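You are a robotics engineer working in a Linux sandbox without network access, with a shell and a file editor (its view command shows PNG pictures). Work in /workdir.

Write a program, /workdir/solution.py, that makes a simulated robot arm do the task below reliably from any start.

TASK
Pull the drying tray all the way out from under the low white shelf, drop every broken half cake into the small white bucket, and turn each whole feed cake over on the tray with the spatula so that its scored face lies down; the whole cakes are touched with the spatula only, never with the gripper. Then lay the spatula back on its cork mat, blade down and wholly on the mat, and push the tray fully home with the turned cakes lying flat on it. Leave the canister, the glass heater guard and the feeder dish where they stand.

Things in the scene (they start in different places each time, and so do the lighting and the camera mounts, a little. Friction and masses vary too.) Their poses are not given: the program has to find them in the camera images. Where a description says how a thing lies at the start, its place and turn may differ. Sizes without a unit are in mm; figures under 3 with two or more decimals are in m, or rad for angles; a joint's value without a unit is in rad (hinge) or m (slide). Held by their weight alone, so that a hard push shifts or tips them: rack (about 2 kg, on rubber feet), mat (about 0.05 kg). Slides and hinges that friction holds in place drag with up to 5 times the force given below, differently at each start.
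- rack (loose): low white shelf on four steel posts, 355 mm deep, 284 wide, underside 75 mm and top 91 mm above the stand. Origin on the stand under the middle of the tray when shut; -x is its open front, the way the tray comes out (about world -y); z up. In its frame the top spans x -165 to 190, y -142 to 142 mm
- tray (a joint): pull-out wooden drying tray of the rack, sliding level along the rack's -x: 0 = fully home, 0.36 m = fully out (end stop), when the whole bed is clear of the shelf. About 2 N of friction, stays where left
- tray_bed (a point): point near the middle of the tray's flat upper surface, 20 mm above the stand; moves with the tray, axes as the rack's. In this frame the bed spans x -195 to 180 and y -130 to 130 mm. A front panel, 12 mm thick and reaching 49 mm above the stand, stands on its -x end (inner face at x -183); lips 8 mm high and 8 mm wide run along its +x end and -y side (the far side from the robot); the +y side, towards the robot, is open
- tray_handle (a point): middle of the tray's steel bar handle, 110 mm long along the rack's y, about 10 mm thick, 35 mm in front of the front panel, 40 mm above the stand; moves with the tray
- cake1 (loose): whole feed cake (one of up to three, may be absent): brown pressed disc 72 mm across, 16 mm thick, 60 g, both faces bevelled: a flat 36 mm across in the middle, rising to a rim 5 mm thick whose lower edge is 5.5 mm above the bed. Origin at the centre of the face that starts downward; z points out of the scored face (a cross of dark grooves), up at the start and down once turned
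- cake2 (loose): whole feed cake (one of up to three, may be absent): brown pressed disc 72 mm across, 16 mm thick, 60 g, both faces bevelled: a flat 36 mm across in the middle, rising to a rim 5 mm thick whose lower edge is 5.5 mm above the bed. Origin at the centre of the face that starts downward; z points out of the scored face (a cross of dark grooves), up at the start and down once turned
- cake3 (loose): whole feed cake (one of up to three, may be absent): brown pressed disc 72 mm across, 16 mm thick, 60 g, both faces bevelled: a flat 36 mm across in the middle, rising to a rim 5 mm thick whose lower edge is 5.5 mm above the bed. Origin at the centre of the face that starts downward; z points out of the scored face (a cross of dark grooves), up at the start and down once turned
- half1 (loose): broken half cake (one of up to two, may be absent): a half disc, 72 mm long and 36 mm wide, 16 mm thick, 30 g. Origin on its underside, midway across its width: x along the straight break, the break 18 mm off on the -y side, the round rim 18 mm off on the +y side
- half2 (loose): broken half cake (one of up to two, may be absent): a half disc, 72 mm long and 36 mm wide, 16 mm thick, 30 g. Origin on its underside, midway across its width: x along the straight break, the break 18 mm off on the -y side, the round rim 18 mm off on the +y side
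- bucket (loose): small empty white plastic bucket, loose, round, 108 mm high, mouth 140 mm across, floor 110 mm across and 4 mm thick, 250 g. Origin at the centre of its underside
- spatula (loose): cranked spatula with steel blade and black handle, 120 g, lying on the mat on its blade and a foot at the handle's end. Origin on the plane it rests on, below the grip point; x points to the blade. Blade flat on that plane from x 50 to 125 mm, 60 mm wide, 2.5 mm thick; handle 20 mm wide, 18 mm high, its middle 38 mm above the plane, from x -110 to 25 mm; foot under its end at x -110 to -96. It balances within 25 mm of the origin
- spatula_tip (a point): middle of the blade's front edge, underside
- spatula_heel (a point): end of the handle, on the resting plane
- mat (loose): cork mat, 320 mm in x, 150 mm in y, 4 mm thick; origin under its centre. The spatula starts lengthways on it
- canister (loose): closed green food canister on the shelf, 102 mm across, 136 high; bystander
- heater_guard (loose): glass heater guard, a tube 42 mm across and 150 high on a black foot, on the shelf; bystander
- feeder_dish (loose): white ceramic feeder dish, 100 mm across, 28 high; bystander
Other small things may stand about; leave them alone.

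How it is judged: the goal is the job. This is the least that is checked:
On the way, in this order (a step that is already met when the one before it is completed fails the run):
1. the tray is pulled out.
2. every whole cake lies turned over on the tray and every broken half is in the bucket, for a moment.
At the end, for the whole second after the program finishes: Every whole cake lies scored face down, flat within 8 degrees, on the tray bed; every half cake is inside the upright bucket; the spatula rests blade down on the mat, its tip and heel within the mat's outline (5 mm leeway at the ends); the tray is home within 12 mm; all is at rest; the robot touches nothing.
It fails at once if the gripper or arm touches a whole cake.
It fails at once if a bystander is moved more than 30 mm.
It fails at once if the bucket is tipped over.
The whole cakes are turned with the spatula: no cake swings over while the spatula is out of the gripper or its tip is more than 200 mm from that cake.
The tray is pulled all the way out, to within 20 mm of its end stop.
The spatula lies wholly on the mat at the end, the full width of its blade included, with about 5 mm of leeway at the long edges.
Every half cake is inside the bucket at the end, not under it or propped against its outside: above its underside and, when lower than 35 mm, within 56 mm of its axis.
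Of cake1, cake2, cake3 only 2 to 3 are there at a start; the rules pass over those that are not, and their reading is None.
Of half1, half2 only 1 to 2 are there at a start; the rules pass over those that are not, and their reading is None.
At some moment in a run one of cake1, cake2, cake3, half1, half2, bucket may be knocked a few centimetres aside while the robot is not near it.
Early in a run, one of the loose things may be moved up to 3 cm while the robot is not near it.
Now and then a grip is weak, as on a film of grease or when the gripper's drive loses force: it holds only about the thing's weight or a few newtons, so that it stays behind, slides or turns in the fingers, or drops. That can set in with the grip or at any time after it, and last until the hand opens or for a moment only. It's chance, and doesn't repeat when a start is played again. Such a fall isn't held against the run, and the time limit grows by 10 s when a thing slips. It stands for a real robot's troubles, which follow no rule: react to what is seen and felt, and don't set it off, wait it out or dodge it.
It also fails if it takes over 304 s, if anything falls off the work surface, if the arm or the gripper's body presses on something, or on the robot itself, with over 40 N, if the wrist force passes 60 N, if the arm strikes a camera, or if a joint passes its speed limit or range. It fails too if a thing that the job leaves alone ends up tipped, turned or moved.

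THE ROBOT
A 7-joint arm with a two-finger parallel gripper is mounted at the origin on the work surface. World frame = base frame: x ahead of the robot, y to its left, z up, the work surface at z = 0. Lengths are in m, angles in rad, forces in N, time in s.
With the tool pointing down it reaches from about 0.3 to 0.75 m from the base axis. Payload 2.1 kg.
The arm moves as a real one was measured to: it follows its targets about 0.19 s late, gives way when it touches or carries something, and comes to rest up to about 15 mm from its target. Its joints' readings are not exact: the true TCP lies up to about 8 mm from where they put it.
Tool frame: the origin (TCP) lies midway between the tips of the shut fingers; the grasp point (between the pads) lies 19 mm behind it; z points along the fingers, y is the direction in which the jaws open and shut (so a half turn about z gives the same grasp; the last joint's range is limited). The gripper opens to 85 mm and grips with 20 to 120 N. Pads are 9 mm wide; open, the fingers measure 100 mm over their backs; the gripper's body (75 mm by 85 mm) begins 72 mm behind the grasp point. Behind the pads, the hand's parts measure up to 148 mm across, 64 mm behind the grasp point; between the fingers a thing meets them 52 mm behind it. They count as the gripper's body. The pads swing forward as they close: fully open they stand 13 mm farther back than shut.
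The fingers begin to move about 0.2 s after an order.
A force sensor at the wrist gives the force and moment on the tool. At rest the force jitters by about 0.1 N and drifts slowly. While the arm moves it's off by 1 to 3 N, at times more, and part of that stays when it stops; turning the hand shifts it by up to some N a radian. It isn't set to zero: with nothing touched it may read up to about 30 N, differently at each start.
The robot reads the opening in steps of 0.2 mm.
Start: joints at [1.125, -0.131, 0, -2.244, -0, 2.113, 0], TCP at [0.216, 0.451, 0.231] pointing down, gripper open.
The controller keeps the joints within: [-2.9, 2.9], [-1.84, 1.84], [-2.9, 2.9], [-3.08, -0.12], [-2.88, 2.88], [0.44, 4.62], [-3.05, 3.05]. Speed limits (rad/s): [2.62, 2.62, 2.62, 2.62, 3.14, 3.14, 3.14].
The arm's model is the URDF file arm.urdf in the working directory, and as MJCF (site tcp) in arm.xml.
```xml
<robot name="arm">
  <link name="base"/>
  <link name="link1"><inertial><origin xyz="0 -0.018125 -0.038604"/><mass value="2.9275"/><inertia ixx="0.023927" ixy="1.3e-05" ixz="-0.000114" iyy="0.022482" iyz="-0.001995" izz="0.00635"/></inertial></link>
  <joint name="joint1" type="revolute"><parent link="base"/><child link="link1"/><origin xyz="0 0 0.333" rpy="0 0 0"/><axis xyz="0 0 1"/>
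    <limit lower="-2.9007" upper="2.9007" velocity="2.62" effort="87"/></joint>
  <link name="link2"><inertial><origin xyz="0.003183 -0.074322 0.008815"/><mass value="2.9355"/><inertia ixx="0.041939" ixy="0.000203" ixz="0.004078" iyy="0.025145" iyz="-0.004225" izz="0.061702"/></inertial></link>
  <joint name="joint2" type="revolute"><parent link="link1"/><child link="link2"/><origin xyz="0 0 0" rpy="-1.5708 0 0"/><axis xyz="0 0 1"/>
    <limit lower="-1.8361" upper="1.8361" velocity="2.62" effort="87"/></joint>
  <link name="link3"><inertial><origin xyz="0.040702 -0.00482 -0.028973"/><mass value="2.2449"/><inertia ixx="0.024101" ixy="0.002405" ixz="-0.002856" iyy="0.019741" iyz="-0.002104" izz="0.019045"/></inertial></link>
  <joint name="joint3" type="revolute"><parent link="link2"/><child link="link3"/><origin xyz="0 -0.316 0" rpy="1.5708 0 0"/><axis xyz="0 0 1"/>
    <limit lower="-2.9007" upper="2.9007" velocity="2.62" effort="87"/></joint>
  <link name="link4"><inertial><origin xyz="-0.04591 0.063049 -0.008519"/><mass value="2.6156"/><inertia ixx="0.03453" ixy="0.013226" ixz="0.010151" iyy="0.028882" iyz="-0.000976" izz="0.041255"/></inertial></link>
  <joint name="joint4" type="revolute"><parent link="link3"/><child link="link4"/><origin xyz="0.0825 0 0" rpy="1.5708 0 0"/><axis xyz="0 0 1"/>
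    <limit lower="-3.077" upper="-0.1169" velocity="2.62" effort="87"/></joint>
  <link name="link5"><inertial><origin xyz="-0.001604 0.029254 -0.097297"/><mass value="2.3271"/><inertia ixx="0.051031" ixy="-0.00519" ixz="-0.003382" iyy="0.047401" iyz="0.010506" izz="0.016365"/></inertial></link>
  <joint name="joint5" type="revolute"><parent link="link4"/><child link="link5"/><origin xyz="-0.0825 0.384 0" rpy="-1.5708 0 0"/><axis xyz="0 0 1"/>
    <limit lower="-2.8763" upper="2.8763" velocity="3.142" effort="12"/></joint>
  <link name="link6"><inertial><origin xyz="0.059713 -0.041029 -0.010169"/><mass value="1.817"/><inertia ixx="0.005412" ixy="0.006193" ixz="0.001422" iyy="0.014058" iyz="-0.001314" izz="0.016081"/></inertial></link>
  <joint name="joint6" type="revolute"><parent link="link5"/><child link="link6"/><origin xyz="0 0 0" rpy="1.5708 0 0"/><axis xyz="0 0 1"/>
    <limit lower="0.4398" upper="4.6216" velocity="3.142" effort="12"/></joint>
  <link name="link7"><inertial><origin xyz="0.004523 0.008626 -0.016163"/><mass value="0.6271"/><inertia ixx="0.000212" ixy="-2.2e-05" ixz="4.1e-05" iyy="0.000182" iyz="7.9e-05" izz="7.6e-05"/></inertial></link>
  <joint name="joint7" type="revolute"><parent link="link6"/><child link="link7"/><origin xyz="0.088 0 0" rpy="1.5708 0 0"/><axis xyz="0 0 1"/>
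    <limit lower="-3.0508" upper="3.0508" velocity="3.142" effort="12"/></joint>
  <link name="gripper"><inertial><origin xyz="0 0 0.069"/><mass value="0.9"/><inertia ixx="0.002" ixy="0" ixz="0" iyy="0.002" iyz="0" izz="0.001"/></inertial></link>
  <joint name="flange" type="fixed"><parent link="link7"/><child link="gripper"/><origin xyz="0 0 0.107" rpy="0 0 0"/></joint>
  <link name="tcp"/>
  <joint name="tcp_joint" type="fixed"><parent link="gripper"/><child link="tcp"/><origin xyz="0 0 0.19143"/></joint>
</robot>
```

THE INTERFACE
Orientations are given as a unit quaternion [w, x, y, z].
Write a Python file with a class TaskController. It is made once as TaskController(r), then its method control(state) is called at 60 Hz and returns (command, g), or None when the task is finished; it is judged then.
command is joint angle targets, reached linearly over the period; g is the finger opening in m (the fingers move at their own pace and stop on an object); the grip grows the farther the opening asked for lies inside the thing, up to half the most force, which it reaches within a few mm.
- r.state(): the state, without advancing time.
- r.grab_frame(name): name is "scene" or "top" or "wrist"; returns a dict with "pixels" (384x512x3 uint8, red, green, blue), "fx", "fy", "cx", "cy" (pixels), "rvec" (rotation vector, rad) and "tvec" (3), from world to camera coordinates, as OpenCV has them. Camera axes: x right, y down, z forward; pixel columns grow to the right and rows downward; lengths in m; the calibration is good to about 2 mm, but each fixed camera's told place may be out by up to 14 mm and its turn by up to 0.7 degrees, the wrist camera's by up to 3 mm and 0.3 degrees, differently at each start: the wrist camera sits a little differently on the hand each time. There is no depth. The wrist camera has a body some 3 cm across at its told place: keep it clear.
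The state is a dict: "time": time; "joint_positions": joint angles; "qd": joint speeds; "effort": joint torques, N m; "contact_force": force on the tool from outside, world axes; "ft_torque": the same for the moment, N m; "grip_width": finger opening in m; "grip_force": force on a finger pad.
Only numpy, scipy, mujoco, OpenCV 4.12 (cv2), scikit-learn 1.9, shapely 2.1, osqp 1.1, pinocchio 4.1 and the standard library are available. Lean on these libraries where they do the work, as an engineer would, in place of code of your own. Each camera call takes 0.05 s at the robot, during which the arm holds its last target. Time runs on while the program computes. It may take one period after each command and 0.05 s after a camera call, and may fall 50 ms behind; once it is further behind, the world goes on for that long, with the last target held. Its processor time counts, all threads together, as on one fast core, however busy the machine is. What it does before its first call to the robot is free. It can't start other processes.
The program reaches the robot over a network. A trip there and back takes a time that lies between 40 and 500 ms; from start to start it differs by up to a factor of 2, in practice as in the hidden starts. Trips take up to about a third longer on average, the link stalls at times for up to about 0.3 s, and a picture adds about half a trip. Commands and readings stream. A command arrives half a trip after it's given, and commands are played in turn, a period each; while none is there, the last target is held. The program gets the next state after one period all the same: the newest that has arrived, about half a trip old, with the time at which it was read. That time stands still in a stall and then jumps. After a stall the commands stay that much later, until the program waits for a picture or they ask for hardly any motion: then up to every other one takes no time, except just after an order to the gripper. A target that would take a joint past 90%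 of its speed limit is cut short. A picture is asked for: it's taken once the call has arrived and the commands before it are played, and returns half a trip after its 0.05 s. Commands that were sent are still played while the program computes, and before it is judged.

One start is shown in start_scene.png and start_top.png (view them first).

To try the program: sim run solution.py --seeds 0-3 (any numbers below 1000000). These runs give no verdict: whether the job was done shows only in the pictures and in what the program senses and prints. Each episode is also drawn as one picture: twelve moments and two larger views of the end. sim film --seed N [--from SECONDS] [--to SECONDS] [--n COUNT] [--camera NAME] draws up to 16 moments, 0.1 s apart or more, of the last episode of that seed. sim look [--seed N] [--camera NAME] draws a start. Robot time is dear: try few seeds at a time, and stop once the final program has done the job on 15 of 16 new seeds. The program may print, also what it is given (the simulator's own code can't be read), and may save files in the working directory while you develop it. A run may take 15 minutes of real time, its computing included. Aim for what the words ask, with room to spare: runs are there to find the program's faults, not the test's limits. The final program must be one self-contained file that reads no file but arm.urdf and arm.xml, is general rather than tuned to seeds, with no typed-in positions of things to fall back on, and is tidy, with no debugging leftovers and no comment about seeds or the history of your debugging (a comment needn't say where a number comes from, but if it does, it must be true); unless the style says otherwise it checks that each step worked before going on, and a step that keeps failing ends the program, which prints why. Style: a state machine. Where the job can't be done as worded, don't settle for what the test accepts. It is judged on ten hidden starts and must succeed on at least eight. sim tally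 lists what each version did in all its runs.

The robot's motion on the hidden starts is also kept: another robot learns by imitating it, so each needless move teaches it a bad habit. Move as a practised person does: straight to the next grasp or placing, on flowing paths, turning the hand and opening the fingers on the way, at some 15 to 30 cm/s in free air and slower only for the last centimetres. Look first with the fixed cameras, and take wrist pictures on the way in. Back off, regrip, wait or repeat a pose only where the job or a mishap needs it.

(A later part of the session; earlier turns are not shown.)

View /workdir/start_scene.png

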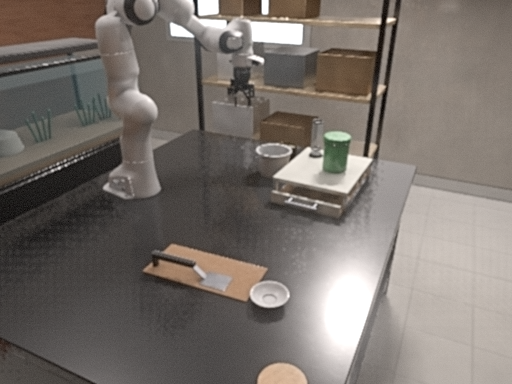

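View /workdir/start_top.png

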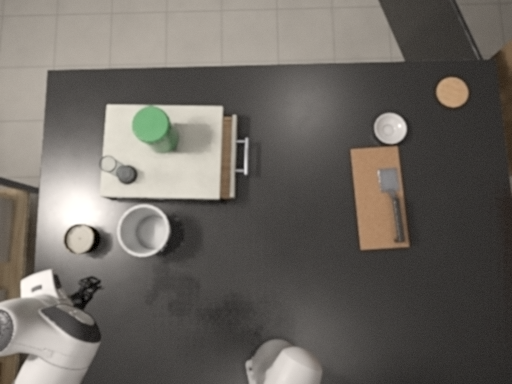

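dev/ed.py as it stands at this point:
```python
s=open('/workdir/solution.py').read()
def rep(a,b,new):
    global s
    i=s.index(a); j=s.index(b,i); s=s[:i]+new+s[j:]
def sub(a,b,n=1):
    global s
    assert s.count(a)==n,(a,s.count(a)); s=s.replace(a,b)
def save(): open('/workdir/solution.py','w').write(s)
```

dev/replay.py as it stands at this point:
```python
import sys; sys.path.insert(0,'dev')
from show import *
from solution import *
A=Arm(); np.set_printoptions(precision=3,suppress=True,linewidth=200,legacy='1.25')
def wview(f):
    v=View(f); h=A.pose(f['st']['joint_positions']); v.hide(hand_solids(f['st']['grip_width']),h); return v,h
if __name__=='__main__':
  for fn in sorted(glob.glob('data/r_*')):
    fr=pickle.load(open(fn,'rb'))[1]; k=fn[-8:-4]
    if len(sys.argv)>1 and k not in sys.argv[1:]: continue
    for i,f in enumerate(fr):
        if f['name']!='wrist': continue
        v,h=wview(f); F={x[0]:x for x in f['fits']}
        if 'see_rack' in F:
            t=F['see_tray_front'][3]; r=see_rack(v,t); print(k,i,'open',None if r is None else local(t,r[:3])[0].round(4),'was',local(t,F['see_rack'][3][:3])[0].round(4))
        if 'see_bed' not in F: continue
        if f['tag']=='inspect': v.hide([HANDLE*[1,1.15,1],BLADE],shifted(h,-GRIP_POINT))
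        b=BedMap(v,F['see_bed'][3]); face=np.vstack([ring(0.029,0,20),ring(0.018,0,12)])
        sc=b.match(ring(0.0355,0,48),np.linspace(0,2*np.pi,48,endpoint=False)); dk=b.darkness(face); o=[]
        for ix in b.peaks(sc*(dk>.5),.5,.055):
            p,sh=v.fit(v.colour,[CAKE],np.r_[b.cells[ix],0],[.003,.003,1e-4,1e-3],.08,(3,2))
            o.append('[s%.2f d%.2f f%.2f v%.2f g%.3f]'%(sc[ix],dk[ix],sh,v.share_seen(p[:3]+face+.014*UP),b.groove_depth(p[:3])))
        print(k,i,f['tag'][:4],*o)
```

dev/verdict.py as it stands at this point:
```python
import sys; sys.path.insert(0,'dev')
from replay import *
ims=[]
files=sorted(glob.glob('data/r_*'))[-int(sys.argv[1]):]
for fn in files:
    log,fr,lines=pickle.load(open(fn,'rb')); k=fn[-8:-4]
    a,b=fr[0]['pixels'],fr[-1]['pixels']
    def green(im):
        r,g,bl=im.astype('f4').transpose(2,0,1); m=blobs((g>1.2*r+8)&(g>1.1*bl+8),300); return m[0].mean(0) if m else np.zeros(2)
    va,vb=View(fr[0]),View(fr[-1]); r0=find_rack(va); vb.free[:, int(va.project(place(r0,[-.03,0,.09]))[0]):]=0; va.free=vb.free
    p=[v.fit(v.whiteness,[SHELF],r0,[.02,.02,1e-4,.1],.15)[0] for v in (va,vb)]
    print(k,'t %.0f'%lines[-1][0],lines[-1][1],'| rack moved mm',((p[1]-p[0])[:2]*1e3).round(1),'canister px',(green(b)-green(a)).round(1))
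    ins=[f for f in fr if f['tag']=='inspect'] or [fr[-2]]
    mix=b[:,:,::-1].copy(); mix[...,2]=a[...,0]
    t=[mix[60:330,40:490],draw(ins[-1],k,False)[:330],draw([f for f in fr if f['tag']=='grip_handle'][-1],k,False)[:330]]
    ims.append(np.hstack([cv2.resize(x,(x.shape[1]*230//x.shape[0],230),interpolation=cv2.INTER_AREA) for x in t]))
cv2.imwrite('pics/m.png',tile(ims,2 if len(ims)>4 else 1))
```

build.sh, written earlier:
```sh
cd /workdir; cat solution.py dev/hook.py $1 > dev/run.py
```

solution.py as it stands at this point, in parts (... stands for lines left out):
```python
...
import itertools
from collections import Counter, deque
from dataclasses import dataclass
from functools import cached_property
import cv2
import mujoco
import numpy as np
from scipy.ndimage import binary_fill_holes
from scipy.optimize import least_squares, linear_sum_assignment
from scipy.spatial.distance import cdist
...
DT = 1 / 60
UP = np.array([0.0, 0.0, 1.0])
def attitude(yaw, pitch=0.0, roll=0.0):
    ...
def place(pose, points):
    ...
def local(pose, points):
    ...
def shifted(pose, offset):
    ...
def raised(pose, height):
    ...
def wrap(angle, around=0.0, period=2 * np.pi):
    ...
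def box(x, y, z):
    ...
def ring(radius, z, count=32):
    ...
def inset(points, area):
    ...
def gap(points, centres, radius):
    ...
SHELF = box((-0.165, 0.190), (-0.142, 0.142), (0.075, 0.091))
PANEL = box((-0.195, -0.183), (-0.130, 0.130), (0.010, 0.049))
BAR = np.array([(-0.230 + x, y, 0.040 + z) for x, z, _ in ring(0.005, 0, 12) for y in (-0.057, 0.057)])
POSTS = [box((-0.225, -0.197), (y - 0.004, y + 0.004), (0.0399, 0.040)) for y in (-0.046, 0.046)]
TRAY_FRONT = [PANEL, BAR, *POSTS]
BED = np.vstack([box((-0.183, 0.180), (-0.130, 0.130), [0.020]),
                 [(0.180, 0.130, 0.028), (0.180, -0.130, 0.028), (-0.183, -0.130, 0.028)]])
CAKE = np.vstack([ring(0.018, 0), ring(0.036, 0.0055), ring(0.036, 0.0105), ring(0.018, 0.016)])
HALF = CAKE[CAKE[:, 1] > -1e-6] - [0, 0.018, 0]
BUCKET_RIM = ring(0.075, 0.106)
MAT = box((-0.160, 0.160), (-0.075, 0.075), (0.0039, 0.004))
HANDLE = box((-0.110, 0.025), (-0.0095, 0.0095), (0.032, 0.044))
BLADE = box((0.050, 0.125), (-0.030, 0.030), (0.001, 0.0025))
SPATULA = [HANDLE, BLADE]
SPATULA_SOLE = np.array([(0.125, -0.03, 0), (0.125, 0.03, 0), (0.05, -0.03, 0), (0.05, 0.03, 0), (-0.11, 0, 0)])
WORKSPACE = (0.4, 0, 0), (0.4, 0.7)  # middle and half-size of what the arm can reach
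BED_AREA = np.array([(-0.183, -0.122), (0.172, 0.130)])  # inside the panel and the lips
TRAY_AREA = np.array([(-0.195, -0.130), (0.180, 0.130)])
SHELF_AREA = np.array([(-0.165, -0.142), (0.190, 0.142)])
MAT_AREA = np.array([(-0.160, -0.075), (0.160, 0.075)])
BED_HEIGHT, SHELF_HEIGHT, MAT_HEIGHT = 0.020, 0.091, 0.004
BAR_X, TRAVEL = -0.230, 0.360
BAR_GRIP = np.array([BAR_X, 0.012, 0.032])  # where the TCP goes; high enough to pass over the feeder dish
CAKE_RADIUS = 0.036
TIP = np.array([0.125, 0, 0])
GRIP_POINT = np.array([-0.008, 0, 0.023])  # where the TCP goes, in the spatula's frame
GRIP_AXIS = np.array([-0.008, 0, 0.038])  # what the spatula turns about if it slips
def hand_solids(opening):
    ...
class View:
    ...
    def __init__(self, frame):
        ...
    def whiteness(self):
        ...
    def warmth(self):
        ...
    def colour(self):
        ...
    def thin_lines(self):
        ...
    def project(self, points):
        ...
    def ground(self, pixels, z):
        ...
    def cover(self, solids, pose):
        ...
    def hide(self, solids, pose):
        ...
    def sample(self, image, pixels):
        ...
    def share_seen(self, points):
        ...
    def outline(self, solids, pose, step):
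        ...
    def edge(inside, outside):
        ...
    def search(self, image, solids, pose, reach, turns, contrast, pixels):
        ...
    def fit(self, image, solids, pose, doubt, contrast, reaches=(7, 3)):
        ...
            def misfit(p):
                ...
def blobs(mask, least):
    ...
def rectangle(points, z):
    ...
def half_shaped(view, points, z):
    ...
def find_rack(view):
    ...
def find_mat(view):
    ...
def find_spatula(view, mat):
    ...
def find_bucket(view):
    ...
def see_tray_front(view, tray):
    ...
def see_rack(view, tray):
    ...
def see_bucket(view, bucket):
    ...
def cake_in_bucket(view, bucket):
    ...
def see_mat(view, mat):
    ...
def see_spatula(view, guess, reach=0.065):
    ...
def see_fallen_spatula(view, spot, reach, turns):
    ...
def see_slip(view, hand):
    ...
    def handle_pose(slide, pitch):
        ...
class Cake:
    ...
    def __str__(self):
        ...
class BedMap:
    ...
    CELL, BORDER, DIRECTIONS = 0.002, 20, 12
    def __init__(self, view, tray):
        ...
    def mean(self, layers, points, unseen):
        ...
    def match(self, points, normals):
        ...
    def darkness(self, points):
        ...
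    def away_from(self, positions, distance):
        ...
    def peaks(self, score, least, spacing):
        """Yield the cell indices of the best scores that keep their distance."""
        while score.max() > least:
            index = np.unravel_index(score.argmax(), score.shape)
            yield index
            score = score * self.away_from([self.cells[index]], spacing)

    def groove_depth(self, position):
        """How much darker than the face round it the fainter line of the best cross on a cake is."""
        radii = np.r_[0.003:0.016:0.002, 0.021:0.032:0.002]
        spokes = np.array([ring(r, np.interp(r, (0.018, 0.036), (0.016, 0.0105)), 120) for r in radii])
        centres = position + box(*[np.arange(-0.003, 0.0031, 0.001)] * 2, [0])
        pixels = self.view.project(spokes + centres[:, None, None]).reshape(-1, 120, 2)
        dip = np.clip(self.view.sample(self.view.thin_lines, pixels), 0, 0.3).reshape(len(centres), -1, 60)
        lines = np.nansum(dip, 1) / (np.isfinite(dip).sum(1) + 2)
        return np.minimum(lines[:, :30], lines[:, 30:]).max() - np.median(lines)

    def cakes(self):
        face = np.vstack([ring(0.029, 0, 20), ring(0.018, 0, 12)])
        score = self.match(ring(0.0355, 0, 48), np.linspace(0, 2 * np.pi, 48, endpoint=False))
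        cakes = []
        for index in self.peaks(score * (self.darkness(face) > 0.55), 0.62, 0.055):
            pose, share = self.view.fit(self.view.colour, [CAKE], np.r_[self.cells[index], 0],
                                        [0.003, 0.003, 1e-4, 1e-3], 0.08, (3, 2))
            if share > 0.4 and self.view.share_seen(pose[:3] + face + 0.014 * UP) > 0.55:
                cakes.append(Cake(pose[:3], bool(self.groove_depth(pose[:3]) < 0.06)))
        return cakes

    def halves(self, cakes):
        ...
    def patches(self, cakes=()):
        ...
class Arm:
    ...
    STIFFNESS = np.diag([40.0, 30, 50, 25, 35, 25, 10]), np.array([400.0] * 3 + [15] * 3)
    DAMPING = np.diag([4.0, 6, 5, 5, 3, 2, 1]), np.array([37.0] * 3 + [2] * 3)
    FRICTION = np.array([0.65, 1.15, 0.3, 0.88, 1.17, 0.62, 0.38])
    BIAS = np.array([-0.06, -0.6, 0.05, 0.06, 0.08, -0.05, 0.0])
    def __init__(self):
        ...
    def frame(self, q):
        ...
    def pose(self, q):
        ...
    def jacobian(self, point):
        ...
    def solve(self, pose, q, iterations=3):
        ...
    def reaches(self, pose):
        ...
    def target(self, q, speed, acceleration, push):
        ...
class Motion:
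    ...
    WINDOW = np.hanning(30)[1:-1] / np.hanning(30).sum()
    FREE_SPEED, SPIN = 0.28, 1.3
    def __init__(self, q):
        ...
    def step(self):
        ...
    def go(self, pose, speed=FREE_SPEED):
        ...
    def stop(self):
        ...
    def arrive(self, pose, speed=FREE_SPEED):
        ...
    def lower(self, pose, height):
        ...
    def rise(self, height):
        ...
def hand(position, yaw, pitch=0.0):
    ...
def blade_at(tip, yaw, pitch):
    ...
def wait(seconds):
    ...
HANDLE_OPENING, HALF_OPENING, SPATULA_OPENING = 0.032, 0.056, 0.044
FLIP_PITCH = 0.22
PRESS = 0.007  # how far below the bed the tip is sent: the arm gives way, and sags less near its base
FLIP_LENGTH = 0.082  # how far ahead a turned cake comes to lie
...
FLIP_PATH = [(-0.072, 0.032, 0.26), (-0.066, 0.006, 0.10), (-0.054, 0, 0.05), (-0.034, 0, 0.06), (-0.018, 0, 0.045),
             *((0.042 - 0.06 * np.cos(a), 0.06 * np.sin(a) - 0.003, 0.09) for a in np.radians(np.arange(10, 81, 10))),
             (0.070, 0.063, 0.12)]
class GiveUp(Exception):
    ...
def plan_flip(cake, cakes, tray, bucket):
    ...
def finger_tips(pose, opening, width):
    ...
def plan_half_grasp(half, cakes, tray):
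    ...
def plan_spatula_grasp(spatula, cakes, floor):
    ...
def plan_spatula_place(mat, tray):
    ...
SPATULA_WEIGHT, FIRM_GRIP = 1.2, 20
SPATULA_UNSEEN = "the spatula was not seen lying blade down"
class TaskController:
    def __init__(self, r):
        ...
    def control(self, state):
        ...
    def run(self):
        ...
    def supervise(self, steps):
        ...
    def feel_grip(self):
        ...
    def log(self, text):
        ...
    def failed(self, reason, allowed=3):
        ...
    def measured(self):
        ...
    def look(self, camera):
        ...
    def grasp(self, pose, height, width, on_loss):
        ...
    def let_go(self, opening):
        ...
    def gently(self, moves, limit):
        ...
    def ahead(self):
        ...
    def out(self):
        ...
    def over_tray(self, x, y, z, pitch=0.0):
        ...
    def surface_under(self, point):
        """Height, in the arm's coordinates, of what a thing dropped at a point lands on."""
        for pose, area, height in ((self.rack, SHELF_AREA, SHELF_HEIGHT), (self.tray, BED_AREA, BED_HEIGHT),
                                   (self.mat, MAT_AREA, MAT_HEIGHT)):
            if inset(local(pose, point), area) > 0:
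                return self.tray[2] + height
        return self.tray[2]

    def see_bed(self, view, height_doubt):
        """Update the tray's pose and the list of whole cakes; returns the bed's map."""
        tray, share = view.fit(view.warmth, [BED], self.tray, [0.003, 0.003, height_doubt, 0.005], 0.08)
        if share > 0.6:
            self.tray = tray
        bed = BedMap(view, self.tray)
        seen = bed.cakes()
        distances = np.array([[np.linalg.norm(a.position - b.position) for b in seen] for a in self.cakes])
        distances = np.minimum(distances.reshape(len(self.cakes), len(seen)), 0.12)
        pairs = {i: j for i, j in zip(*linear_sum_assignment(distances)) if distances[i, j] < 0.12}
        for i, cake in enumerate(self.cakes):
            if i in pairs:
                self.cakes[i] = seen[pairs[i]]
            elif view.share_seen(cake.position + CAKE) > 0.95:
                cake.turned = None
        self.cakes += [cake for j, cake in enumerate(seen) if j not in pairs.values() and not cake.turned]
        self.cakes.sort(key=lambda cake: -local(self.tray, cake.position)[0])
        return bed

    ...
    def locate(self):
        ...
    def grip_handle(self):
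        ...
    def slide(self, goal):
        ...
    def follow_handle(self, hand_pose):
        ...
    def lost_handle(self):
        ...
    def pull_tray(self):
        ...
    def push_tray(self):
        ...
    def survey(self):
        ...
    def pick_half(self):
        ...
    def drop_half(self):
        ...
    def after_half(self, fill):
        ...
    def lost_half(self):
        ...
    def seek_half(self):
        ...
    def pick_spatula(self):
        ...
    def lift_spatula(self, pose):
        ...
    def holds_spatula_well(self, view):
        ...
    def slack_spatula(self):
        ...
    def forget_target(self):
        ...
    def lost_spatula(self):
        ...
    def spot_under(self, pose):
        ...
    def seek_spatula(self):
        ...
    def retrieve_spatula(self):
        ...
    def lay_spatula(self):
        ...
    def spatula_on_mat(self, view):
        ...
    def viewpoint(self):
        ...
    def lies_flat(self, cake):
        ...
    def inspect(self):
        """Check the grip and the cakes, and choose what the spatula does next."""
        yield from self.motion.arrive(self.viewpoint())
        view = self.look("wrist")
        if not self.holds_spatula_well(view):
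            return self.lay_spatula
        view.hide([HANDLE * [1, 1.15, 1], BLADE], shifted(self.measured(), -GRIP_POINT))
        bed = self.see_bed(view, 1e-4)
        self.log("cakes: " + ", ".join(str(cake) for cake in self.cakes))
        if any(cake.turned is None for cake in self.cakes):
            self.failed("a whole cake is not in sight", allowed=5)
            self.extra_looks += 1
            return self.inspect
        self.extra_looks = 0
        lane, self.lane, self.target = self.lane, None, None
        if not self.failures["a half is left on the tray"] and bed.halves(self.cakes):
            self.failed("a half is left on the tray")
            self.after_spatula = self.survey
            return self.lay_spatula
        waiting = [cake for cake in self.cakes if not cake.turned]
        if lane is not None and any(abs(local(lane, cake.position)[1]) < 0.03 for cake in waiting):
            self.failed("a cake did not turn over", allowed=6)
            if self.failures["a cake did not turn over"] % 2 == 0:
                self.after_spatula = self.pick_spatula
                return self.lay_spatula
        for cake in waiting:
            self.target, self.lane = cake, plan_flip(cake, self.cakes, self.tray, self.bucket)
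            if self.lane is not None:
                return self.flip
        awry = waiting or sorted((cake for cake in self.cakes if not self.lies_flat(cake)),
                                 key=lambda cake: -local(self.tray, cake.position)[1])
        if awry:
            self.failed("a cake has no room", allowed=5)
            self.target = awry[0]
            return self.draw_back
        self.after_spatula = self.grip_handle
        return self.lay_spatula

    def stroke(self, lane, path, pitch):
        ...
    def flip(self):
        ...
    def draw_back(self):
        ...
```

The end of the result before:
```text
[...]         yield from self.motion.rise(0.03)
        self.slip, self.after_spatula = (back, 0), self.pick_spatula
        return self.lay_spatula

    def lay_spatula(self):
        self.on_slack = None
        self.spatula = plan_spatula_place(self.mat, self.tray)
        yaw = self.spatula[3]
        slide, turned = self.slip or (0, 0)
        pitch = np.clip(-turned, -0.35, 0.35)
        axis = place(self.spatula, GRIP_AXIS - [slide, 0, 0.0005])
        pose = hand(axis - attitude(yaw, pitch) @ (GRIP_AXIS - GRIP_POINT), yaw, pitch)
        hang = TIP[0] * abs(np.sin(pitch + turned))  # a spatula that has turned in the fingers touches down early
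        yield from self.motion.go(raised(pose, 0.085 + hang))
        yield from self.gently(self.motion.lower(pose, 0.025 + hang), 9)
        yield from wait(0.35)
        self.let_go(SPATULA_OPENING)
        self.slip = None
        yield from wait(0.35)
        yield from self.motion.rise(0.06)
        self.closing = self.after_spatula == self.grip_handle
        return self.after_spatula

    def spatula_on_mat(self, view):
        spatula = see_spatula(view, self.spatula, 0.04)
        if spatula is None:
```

```bash
cd /workdir && python - <<'E'
import sys; sys.path.insert(0,'dev')
from ed import *
sub('''if not self.failures["a half is left on the tray"] and bed.halves''','''if self.failures["a half is left on the tray"] < 2 and bed.halves''')
save()
E
md5sum solution.py; sim run solution.py --seeds 100-103 > /tmp/v1.txt 2>&1; cat /tmp/v1.txt
```

```text
6bd272659e0e6d49d2bea09e536ae404  solution.py
seed 100: ran (58.09 s, 0.79 s of it while the program computed)
  peaks (forces smoothed over 0.04 s; joint_speed as a share of its limit): {'wrist_N': 12.42, 'joint_speed': 0.38}
  printed:
       0.0 s  locate
       0.2 s  grip_handle
       4.5 s  pull_tray
       7.8 s  survey
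       9.3 s  on the bed: 3 whole, 2 broken
       9.3 s  pick_half
      11.0 s  drop_half
      15.5 s  survey
      17.7 s  on the bed: 3 whole, 1 broken
      17.7 s  pick_half
      19.4 s  drop_half
      23.5 s  pick_spatula
      29.4 s  inspect
      32.7 s  cakes: scored face up, scored face up, scored face up
      32.7 s  flip
      36.3 s  inspect
      37.6 s  cakes: turned, scored face up, scored face up
      37.6 s  flip
      41.2 s  inspect
      42.7 s  cakes: turned, turned, scored face up
      42.7 s  flip
      46.3 s  inspect
      47.7 s  cakes: turned, turned, turned
      47.7 s  lay_spatula
      49.8 s  grip_handle
      51.0 s  the spatula lies 38 mm inside the mat's edge
      52.6 s  push_tray
      56.7 s  the tray stands 1 mm out
      56.7 s  the job is done
seed 101: ran (48.58 s, 0.67 s of it while the program computed)
  peaks (forces smoothed over 0.04 s; joint_speed as a share of its limit): {'wrist_N': 11.07, 'joint_speed': 0.31}
  printed:
       0.0 s  locate
       0.2 s  grip_handle
       4.4 s  pull_tray
       7.8 s  survey
       9.8 s  on the bed: 2 whole, 2 broken
       9.8 s  pick_half
      11.5 s  drop_half
      15.8 s  survey
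      18.2 s  on the bed: 2 whole, 1 broken
      18.2 s  pick_half
      19.9 s  drop_half
      24.4 s  pick_spatula
      29.8 s  inspect
      32.4 s  cakes: scored face up, scored face up
      32.4 s  flip
      36.1 s  inspect
      37.4 s  cakes: turned, turned
      37.4 s  lay_spatula
      40.2 s  grip_handle
      41.5 s  the spatula lies 40 mm inside the mat's edge
      43.2 s  push_tray
      47.2 s  the tray stands 1 mm out
      47.2 s  the job is done
seed 102: ran (39.7 s, 0.59 s of it while the program computed)
  peaks (forces smoothed over 0.04 s; joint_speed as a share of its limit): {'wrist_N': 7.61, 'joint_speed': 0.29}
  printed:
       0.0 s  locate
       0.2 s  grip_handle
       4.4 s  pull_tray
       7.9 s  survey
       9.7 s  on the bed: 2 whole, 1 broken
       9.7 s  pick_half
      11.4 s  drop_half
      15.9 s  pick_spatula
      21.3 s  inspect
      23.7 s  cakes: scored face up, scored face up
      23.7 s  flip
      27.3 s  inspect
      28.6 s  cakes: turned, turned
      28.6 s  lay_spatula
      31.4 s  grip_handle
      32.7 s  the spatula lies 38 mm inside the mat's edge
      34.3 s  push_tray
      38.3 s  the tray stands 1 mm out
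      38.3 s  the job is done
seed 103: ran (45.7 s, 0.7 s of it while the program computed)
  peaks (forces smoothed over 0.04 s; joint_speed as a share of its limit): {'wrist_N': 10.8, 'joint_speed': 0.31}
  printed:
       0.0 s  locate
       0.2 s  grip_handle
       4.8 s  pull_tray
       8.2 s  survey
      10.0 s  on the bed: 2 whole, 1 broken
      10.0 s  pick_half
      11.7 s  drop_half
      16.2 s  pick_spatula
      22.2 s  inspect
      24.8 s  cakes: scored face up, scored face up
      24.8 s  flip
      28.4 s  inspect
      29.7 s  cakes: turned, scored face up
      29.7 s  flip
      33.3 s  inspect
      34.5 s  cakes: turned, turned
      34.5 s  lay_spatula
      37.0 s  grip_handle
      38.5 s  the spatula lies 42 mm inside the mat's edge
      40.2 s  push_tray
      44.3 s  the tray stands 1 mm out
      44.3 s  the job is done
seed 100 drawn, picture: /workdir/pics/film_44_100.png
seed 101 drawn, picture: /workdir/pics/film_44_101.png
seed 102 drawn, picture: /workdir/pics/film_44_102.png
seed 103 drawn, picture: /workdir/pics/film_44_103.png
4 run
```

```bash
cd /workdir && sh dev/build.sh; sim run dev/run.py --seeds 101,102 | grep -E "cakes|saved|seed"; python - <<'E'
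import sys; sys.path.insert(0,'dev')
from replay import *
ims=[]
for fn in sorted(glob.glob('data/r_*'))[-2:]:
    fr=pickle.load(open(fn,'rb'))[1]
    ims+=[draw(f,i) for i,f in enumerate(fr) if f['tag']=='inspect']
cv2.imwrite('pics/m.png',tile(ims,3))
E
python dev/replay.py | grep insp
```

View /workdir/pics/m.png

```text
seed 101: ran (48.9 s, 0.65 s of it while the program computed)
      32.3 s  cakes: scored face up, scored face up
      37.3 s  cakes: turned, turned
    saved data/r_06080744_3655.pkl
seed 102: ran (39.89 s, 0.53 s of it while the program computed)
      23.6 s  cakes: scored face up, scored face up
      28.5 s  cakes: turned, turned
    saved data/r_06080731_6939.pkl
seed 101 drawn, picture: /workdir/pics/film_46_101.png
seed 102 drawn, picture: /workdir/pics/film_46_102.png
5564 10 insp [s0.89 d1.00 f0.91 v1.00 g0.203] [s0.84 d0.99 f0.92 v0.84 g0.164] [s0.79 d0.99 f0.73 v0.84 g0.157]
5564 11 insp [s0.97 d0.78 f0.63 v1.00 g0.005] [s0.78 d0.99 f0.90 v0.84 g0.175] [s0.76 d0.89 f0.74 v0.78 g0.163]
5564 12 insp [s0.92 d0.81 f0.66 v1.00 g0.007] [s0.89 d0.82 f0.81 v0.84 g0.004] [s0.80 d0.98 f0.83 v0.78 g0.155]
5564 13 insp [s0.98 d0.78 f0.78 v1.00 g0.004] [s0.94 d0.72 f0.71 v0.97 g0.011]
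6147 10 insp [s0.85 d0.99 f0.95 v0.88 g0.171] [s0.73 d0.99 f0.94 v0.84 g0.197]
6147 11 insp [s0.93 d1.00 f0.73 v1.00 g0.185] [s0.85 d0.99 f1.00 v0.84 g0.205]
6147 13 insp [s0.85 d0.99 f0.93 v0.84 g0.188] [s0.77 d0.99 f0.94 v0.84 g0.183]
6147 14 insp [s0.93 d1.00 f0.66 v1.00 g0.004] [s0.84 d0.99 f0.98 v0.88 g0.193]
6147 15 insp [s0.94 d1.00 f0.65 v1.00 g0.005]
3283 7 insp [s0.83 d1.00 f0.86 v1.00 g0.182] [s0.78 d0.99 f0.96 v0.88 g0.213] [s0.77 d0.99 f0.94 v0.84 g0.161]
3283 8 insp [s0.94 d1.00 f0.79 v1.00 g0.004] [s0.82 d0.99 f0.82 v0.91 g0.177] [s0.74 d0.98 f0.83 v0.72 g0.178]
3283 9 insp [s0.91 d1.00 f0.76 v1.00 g0.174] [s0.86 d0.99 f0.83 v0.84 g0.004] [s0.76 d0.98 f0.95 v0.69 g0.176]
3283 11 insp [s0.96 d1.00 f0.68 v1.00 g0.004] [s0.77 d0.96 f0.95 v0.56 g0.185] [s0.68 d0.99 f0.86 v0.84 g0.158]
3283 12 insp [s0.92 d1.00 f0.76 v1.00 g0.211] [s0.84 d0.99 f0.87 v0.75 g0.005] [s0.80 d0.98 f0.96 v0.81 g0.177]
3283 14 insp [s0.91 d1.00 f0.63 v1.00 g0.004] [s0.78 d0.96 f0.93 v0.59 g0.186] [s0.71 d0.99 f0.77 v0.84 g0.186]
3283 15 insp [s0.89 d1.00 f0.76 v1.00 g0.205] [s0.80 d0.98 f0.78 v0.62 g0.003] [s0.77 d0.98 f0.98 v0.78 g0.182]
3283 17 insp [s0.96 d1.00 f0.71 v1.00 g0.004] [s0.81 d0.98 f0.93 v0.69 g0.202] [s0.67 d0.99 f0.82 v0.84 g0.184]
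3283 18 insp [s0.95 d1.00 f0.66 v1.00 g0.195] [s0.80 d0.97 f0.88 v0.62 g0.003] [s0.67 d0.98 f0.92 v0.78 g0.159]
3283 20 insp [s0.91 d1.00 f0.70 v1.00 g0.004] [s0.82 d0.98 f0.95 v0.69 g0.182] [s0.70 d0.98 f0.82 v0.78 g0.164]
3283 21 insp [s0.84 d1.00 f0.83 v1.00 g0.183] [s0.78 d1.00 f0.88 v0.94 g0.006] [s0.66 d0.92 f0.86 v0.38 g0.006]
3283 22 insp [s0.87 d1.00 f0.74 v1.00 g0.004] [s0.86 d1.00 f0.65 v1.00 g0.011]
5542 7 insp [s0.90 d1.00 f0.85 v1.00 g0.199] [s0.83 d1.00 f0.93 v1.00 g0.219] [s0.76 d0.99 f0.77 v0.84 g0.204]
5542 8 insp [s0.90 d1.00 f0.88 v1.00 g0.005] [s0.78 d0.96 f1.00 v0.56 g0.156] [s0.65 d0.98 f0.81 v0.84 g0.187]
5542 9 insp [s0.95 d1.00 f0.72 v1.00 g0.005] [s0.85 d0.99 f0.90 v0.88 g0.009] [s0.74 d0.99 f0.92 v0.84 g0.176]
5542 10 insp [s0.95 d1.00 f0.89 v1.00 g0.006] [s0.89 d0.99 f0.82 v0.91 g0.003]
3283 7 insp [s0.85 d1.00 f0.86 v1.00 g0.189] [s0.80 d0.99 f0.98 v0.88 g0.201] [s0.80 d0.99 f0.94 v0.88 g0.162]
3283 8 insp [s0.94 d1.00 f0.68 v1.00 g0.003] [s0.81 d0.99 f0.98 v0.84 g0.178] [s0.75 d0.99 f0.73 v0.84 g0.183]
3283 9 insp [s0.89 d1.00 f0.79 v1.00 g0.185] [s0.85 d0.99 f0.77 v0.84 g0.004] [s0.77 d0.98 f0.96 v0.69 g0.185]
3283 11 insp [s0.92 d1.00 f0.65 v1.00 g0.003] [s0.79 d0.96 f0.95 v0.59 g0.207] [s0.76 d0.99 f0.85 v0.84 g0.174]
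3283 12 insp [s0.86 d1.00 f0.67 v1.00 g0.003] [s0.79 d0.98 f0.85 v0.62 g0.006] [s0.70 d0.98 f0.84 v0.84 g0.167]
3283 13 insp [s0.93 d1.00 f0.63 v1.00 g0.004] [s0.90 d1.00 f0.67 v1.00 g0.004]
8219 11 insp [s0.81 d0.99 f0.96 v0.88 g0.225] [s0.77 d0.99 f0.92 v0.84 g0.179]
8219 12 insp [s0.94 d1.00 f0.92 v1.00 g0.005] [s0.65 d0.99 f0.78 v0.84 g0.146]
8219 13 insp [s0.91 d1.00 f0.58 v1.00 g0.003] [s0.82 d0.97 f0.72 v0.62 g0.005]
6950 10 insp [s0.92 d1.00 f0.85 v1.00 g0.211] [s0.84 d0.98 f0.96 v0.84 g0.219] [s0.75 d0.99 f0.92 v0.84 g0.197]
6950 11 insp [s0.93 d0.72 f0.71 v1.00 g0.005] [s0.84 d0.99 f0.88 v0.91 g0.228] [s0.76 d0.98 f0.90 v0.81 g0.192] [s0.55 d0.56 f0.54 v1.00 g0.018]
6950 12 insp [s0.98 d1.00 f0.87 v1.00 g0.004] [s0.93 d1.00 f0.72 v0.94 g0.011] [s0.79 d0.99 f0.89 v0.81 g0.214]
6950 13 insp [s0.99 d1.00 f0.95 v1.00 g0.005] [s0.94 d0.88 f0.73 v0.94 g0.009]
4825 12 insp [s0.84 d0.99 f0.79 v0.84 g0.208] [s0.80 d0.70 f0.76 v0.88 g0.180] [s0.72 d0.95 f0.97 v0.53 g0.214]
4825 13 insp [s0.94 d0.75 f0.76 v1.00 g0.006] [s0.83 d1.00 f0.82 v1.00 g0.202] [s0.72 d0.99 f0.76 v0.78 g0.174]
4825 14 insp [s0.91 d0.75 f0.77 v0.94 g0.008] [s0.73 d0.78 f0.85 v0.56 g0.006] [s0.73 d0.80 f0.87 v0.84 g0.164]
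4825 17 insp [s0.77 d0.78 f0.90 v0.62 g0.011] [s0.76 d0.99 f0.75 v0.88 g0.173] [s0.73 d0.67 f0.83 v0.47 g0.003]
4825 20 insp [s0.79 d0.74 f0.93 v0.62 g0.010] [s0.75 d0.99 f0.83 v0.91 g0.179] [s0.75 d0.73 f0.73 v0.47 g0.008]
4825 23 insp [s0.78 d0.72 f0.88 v0.62 g0.010] [s0.77 d0.65 f0.87 v0.47 g0.003] [s0.76 d0.99 f0.77 v0.91 g0.174]
6905 8 insp [s0.85 d0.99 f0.94 v0.88 g0.159] [s0.83 d0.77 f0.75 v0.88 g0.163]
6905 9 insp [s0.83 d0.99 f0.91 v0.94 g0.145] [s0.77 d0.77 f0.76 v0.84 g0.157]
6905 10 insp [s0.94 d0.75 f0.65 v1.00 g0.007] [s0.83 d0.81 f0.83 v0.81 g0.115]
6905 11 insp [s0.95 d0.81 f0.70 v1.00 g0.003] [s0.86 d0.84 f0.78 v0.72 g0.004]
6935 11 insp [s0.74 d0.99 f0.88 v0.84 g0.180] [s0.72 d1.00 f0.88 v1.00 g0.191]
6935 12 insp [s0.95 d0.75 f0.62 v1.00 g0.004] [s0.68 d0.70 f0.88 v0.59 g0.203]
4825 19 insp [s0.83 d0.99 f0.77 v0.84 g0.205] [s0.80 d0.70 f0.80 v0.84 g0.160] [s0.68 d0.95 f0.94 v0.53 g0.202]
4825 20 insp [s0.98 d0.69 f0.75 v1.00 g0.005] [s0.81 d1.00 f0.80 v1.00 g0.172] [s0.72 d0.75 f0.75 v0.78 g0.184]
4825 21 insp [s0.89 d0.75 f0.74 v0.97 g0.011] [s0.75 d0.80 f0.81 v0.78 g0.150] [s0.66 d0.69 f0.79 v0.34 g0.008]
4825 22 insp [s0.97 d0.72 f0.76 v1.00 g0.006] [s0.96 d0.66 f0.82 v1.00 g0.014]
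6935 8 insp [s0.78 d0.99 f0.88 v0.84 g0.184] [s0.70 d1.00 f0.76 v1.00 g0.185]
6935 10 insp [s0.93 d0.75 f0.70 v1.00 g0.005] [s0.66 d0.70 f0.88 v0.56 g0.185]
6935 11 insp [s0.92 d0.72 f0.65 v1.00 g0.004] [s0.91 d0.73 f0.82 v0.88 g0.005]
5934 7 insp [s0.90 d1.00 f0.92 v1.00 g0.198] [s0.78 d0.99 f0.90 v0.84 g0.193]
5934 8 insp [s0.94 d1.00 f0.64 v1.00 g0.005] [s0.73 d0.96 f1.00 v0.56 g0.190]
5934 9 insp [s0.98 d0.88 f0.67 v1.00 g0.194] [s0.78 d0.98 f0.90 v0.62 g0.008]
5934 10 insp [s0.95 d1.00 f0.62 v1.00 g0.004] [s0.76 d0.98 f0.85 v0.69 g0.008]
5934 11 insp [s0.98 d1.00 f0.81 v1.00 g0.004]
6235 7 insp [s0.83 d0.99 f0.96 v0.84 g0.176] [s0.81 d1.00 f0.82 v1.00 g0.205] [s0.80 d0.98 f0.98 v0.69 g0.209]
6235 9 insp [s0.97 d0.66 f0.61 v1.00 g0.006] [s0.83 d0.99 f1.00 v0.84 g0.225] [s0.82 d0.82 f0.90 v0.81 g0.148]
6235 10 insp [s0.98 d0.81 f0.50 v1.00 g0.005] [s0.87 d0.73 f0.80 v0.75 g0.008] [s0.69 d0.90 f0.86 v0.84 g0.184]
6235 11 insp [s0.90 d1.00 f0.97 v1.00 g0.002] [s0.70 d0.96 f0.89 v0.47 g0.221] [s0.68 d0.67 f1.00 v0.19 g0.007]
6235 12 insp [s0.99 d0.78 f0.86 v1.00 g0.005] [s0.92 d0.75 f0.72 v0.84 g0.006]
5590 11 insp [s0.83 d0.77 f0.65 v0.84 g0.172] [s0.77 d1.00 f0.85 v1.00 g0.197]
5590 12 insp [s0.92 d0.72 f0.65 v1.00 g0.005] [s0.62 d0.86 f0.71 v0.56 g0.146]
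5590 13 insp [s0.83 d0.78 f0.73 v0.66 g0.006] [s0.79 d0.84 f0.82 v1.00 g0.176]
5590 14 insp [s0.92 d0.75 f0.66 v1.00 g0.003] [s0.83 d0.76 f0.81 v0.72 g0.003]
5590 15 insp [s0.91 d0.75 f0.70 v1.00 g0.005]
6939 7 insp [s0.87 d0.99 f0.92 v0.75 g0.198] [s0.82 d0.99 f0.96 v0.84 g0.208]
6939 8 insp [s0.94 d1.00 f0.60 v1.00 g0.003] [s0.82 d0.99 f0.91 v1.00 g0.048]
3655 10 insp [s0.87 d1.00 f0.96 v1.00 g0.183] [s0.68 d0.97 f0.89 v0.69 g0.176]
3655 11 insp [s0.98 d1.00 f0.84 v1.00 g0.004] [s0.78 d0.96 f0.90 v0.56 g0.034]
```

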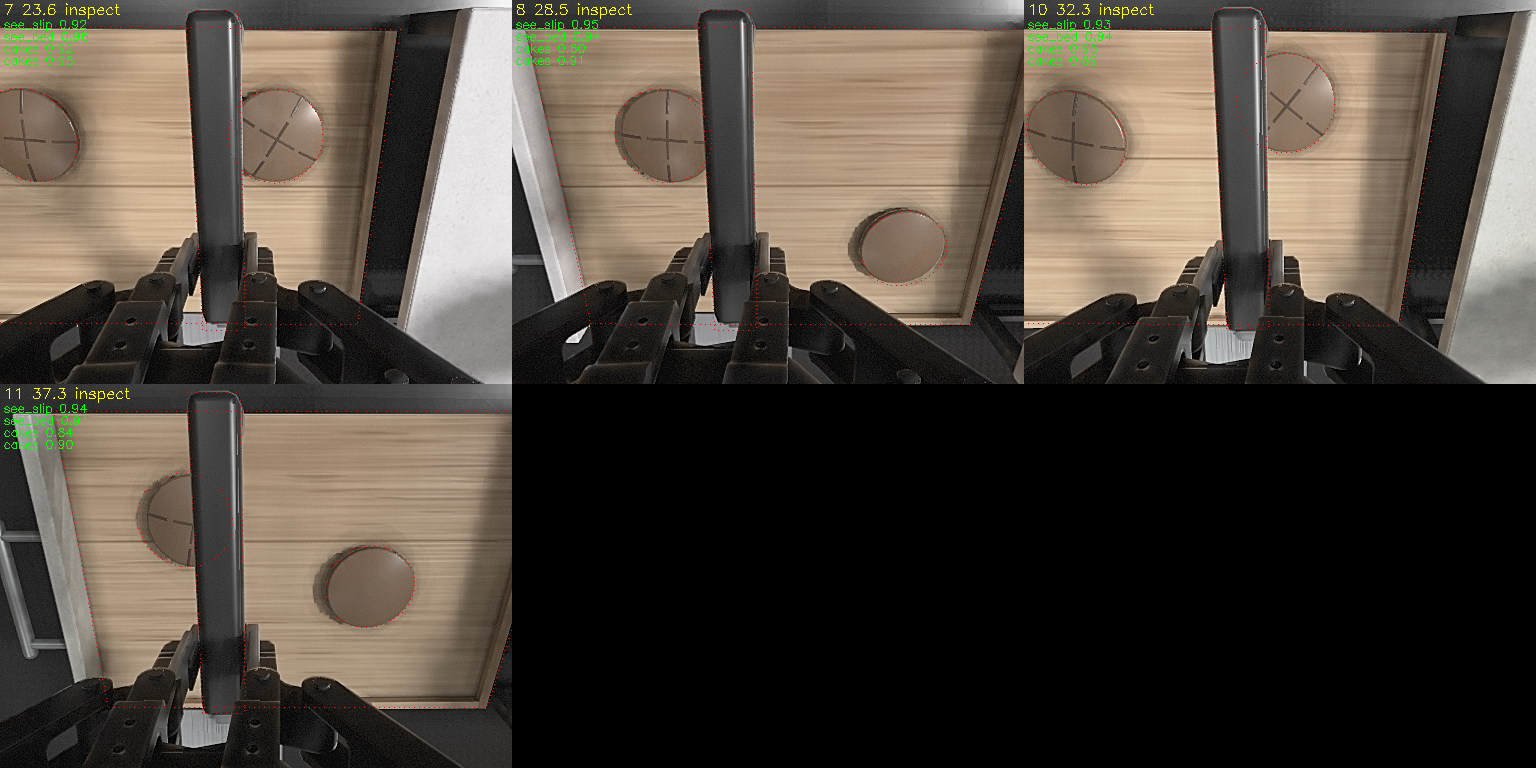

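```bash
cd /workdir && python - <<'E'
import sys; sys.path.insert(0,'dev')
from ed import *
rep("    def groove_depth","    def cakes(self)",'''    def cross(self, position, reach, step):
        """The best cross on a cake near a position: how much darker than the face its fainter line is, and where."""
        radii = np.r_[0.003:0.016:0.002, 0.021:0.030:0.002]
        spokes = np.array([ring(r, np.interp(r, (0.018, 0.036), (0.016, 0.0105)), 120) for r in radii])
        centres = position + box(*[np.arange(-reach, reach + step / 2, step)] * 2, [0])
        pixels = self.view.project(spokes + centres[:, None, None]).reshape(-1, 120, 2)
        dip = np.clip(self.view.sample(self.view.thin_lines, pixels), 0, 0.3).reshape(len(centres), -1, 60)
        lines = np.nansum(dip, 1) / (np.isfinite(dip).sum(1) + 3)
        depths = np.minimum(lines[:, :30], lines[:, 30:]).max(1) - np.median(lines)
        return depths.max(), centres[depths.argmax()]

''')
sub('''                cakes.append(Cake(pose[:3], bool(self.groove_depth(pose[:3]) < 0.06)))
''','''                _, centre = self.cross(pose[:3], 0.0075, 0.0015)  # the outline may have been drawn to a shadow
                depth, centre = self.cross(centre, 0.0015, 0.0005)
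                cakes.append(Cake(centre, False) if depth > 0.07 else Cake(pose[:3], True))
''')
sub('''            if i in pairs:
                self.cakes[i] = seen[pairs[i]]
''','''            if i in pairs:
                self.cakes[i] = seen[pairs[i]]
                self.cakes[i].turned &= cake.worked
                self.cakes[i].worked = cake.worked
''')
save()
E
cat > dev/t11.py <<'E'
import sys,time; sys.path.insert(0,'dev')
from replay import *
rec=[]; _c=BedMap.cross
def spy(s,p,r,st):
    o=_c(s,p,r,st); rec.append((p,o)); return o
BedMap.cross=spy
T=[];S=[];tt=[];E=[]
for fn in sorted(glob.glob('data/r_*')):
  prev=None
  for i,f in enumerate(pickle.load(open(fn,'rb'))[1]):
    F={x[0]:x for x in f['fits']}
    if 'see_bed' not in F: continue
    v,h=wview(f)
    if f['tag']=='inspect': v.hide([HANDLE*[1,1.15,1],BLADE],shifted(h,-GRIP_POINT))
    b=BedMap(v,F['see_bed'][3]); rec.clear(); t=time.process_time(); b.cakes(); tt.append(time.process_time()-t); cur=[]
    for a,c in zip(rec[::2],rec[1::2]):
        d=c[1][0]; (S if d>.07 else T).append(d)
        if .03<d<.12: print(fn[-8:-4],i,round(d,3),(c[1][1]-a[0])*1e3)
        if d>.07:
            cur.append((a[0],c[1][1]))
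            if f['tag']=='inspect' and prev:
                p=min(prev,key=lambda p:np.linalg.norm(p[0]-a[0]))
                if np.linalg.norm(p[1]-c[1][1])<.012: E.append(np.r_[(a[0]-p[0])[:2],(c[1][1]-p[1])[:2],(c[1][1]-a[0])[:2]]*1e3)
    if f['tag']=='survey': prev=cur
print(np.percentile(T,[50,90,100]),np.percentile(S,[0,5,50]),np.mean(tt)); print(np.mean(E,0),np.std(E,0),np.abs(E).max(0))
E
python dev/t11.py
```

```text
[0.007 0.012 0.018] [0.132 0.159 0.19 ] 0.0484088396495727
[ 0.975  2.153  0.658  2.759 -0.718  0.182] [2.302 1.983 2.173 1.598 0.611 1.14 ] [11.562  6.799  9.562  5.063  2.5    6.5  ]
```

```bash
cd /workdir && python - <<'E'
import sys; sys.path.insert(0,'dev')
from ed import *
sub('''                self.cakes[i].turned &= cake.worked
                self.cakes[i].worked = cake.worked
''','''                if cake.turned is False and self.cakes[i].turned:  # it cannot have turned untouched: look again
                    self.cakes[i].turned = None
''')
sub("depth > 0.07 else","depth > 0.05 else")
save()
E
grep -n "def see_bed" -A22 solution.py; awk 'length>120{print FILENAME": "FNR": "length}' solution.py; sh dev/build.sh; sim run dev/run.py --seeds 101,102,104,105 | grep -vE "drawn|peaks|printed"; python dev/verdict.py 4
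```

View /workdir/pics/m.png

```text
875:    def see_bed(self, view, height_doubt):
876-        """Update the tray's pose and the list of whole cakes; returns the bed's map."""
877-        tray, share = view.fit(view.warmth, [BED], self.tray, [0.003, 0.003, height_doubt, 0.005], 0.08)
878-        if share > 0.6:
879-            self.tray = tray
880-        bed = BedMap(view, self.tray)
881-        seen = bed.cakes()
882-        distances = np.array([[np.linalg.norm(a.position - b.position) for b in seen] for a in self.cakes])
883-        distances = np.minimum(distances.reshape(len(self.cakes), len(seen)), 0.12)
884-        pairs = {i: j for i, j in zip(*linear_sum_assignment(distances)) if distances[i, j] < 0.12}
885-        for i, cake in enumerate(self.cakes):
886-            if i in pairs:
887-                self.cakes[i] = seen[pairs[i]]
888-                if cake.turned is False and self.cakes[i].turned:  # it cannot have turned untouched: look again
889-                    self.cakes[i].turned = None
890-            elif view.share_seen(cake.position + CAKE) > 0.95:
891-                cake.turned = None
892-        self.cakes += [cake for j, cake in enumerate(seen) if j not in pairs.values() and not cake.turned]
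893-        self.cakes.sort(key=lambda cake: -local(self.tray, cake.position)[0])
894-        return bed
895-
896-    # ------------------------------------------------------------ the tray
897-
seed 101: ran (87.13 s, 2.11 s of it while the program computed)
       9.7 s  on the bed: 2 whole, 2 broken
      18.2 s  on the bed: 2 whole, 1 broken
      32.4 s  cakes: scored face up, scored face up
      37.4 s  the spatula is not firm in the fingers
      38.8 s  the grip was lost
      47.6 s  the spatula was not seen lying blade down
      55.4 s  the spatula was not seen lying blade down
      63.2 s  the spatula was not seen lying blade down
      68.3 s  the grip was lost
      76.9 s  the spatula was not seen lying blade down
      85.3 s  the spatula was not seen lying blade down
      85.3 s  giving up: the spatula was not seen lying blade down (5 times)
    saved data/r_06081059_3655.pkl
seed 102: ran (44.45 s, 0.78 s of it while the program computed)
       9.7 s  on the bed: 2 whole, 1 broken
      23.7 s  cakes: scored face up, scored face up
      28.7 s  cakes: turned, scored face up
      33.5 s  cakes: turned, turned
      37.0 s  the spatula lies 38 mm inside the mat's edge
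      42.7 s  the tray stands 1 mm out
      42.7 s  the job is done
    saved data/r_06081001_6939.pkl
seed 104: ran (56.08 s, 1.01 s of it while the program computed)
       9.2 s  on the bed: 3 whole, 2 broken
      17.2 s  on the bed: 3 whole, 1 broken
      30.8 s  cakes: scored face up, scored face up, scored face up
      35.6 s  cakes: turned, scored face up, scored face up
      40.3 s  cakes: turned, turned, scored face up
      45.4 s  cakes: turned, turned, turned
      48.7 s  the spatula lies 38 mm inside the mat's edge
      54.4 s  the tray stands 1 mm out
      54.4 s  the job is done
    saved data/r_06081022_4757.pkl
seed 105: ran (17.21 s, 0.36 s of it while the program computed)
       9.0 s  on the bed: 2 whole, 1 broken
      13.0 s  the bucket was not seen
      13.9 s  the bucket was not seen
      14.7 s  the bucket was not seen
      15.6 s  the bucket was not seen
      15.6 s  giving up: the bucket was not seen (4 times)
    saved data/r_06080922_2411.pkl
4 run
2411 t 16 giving up: the bucket was not seen (4 times) | rack moved mm [-0.1 -0.7] canister px [ 0.2 -0.1]
6939 t 43 the job is done | rack moved mm [-0.2  0.3] canister px [-0.1  0.1]
4757 t 54 the job is done | rack moved mm [-0.1  0.5] canister px [-0.1  0. ]
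3655 t 85 giving up: the spatula was not seen lying blade down (5 times) | rack moved mm [ 0.  -0.6] canister px [ 0.1 -0. ]
```

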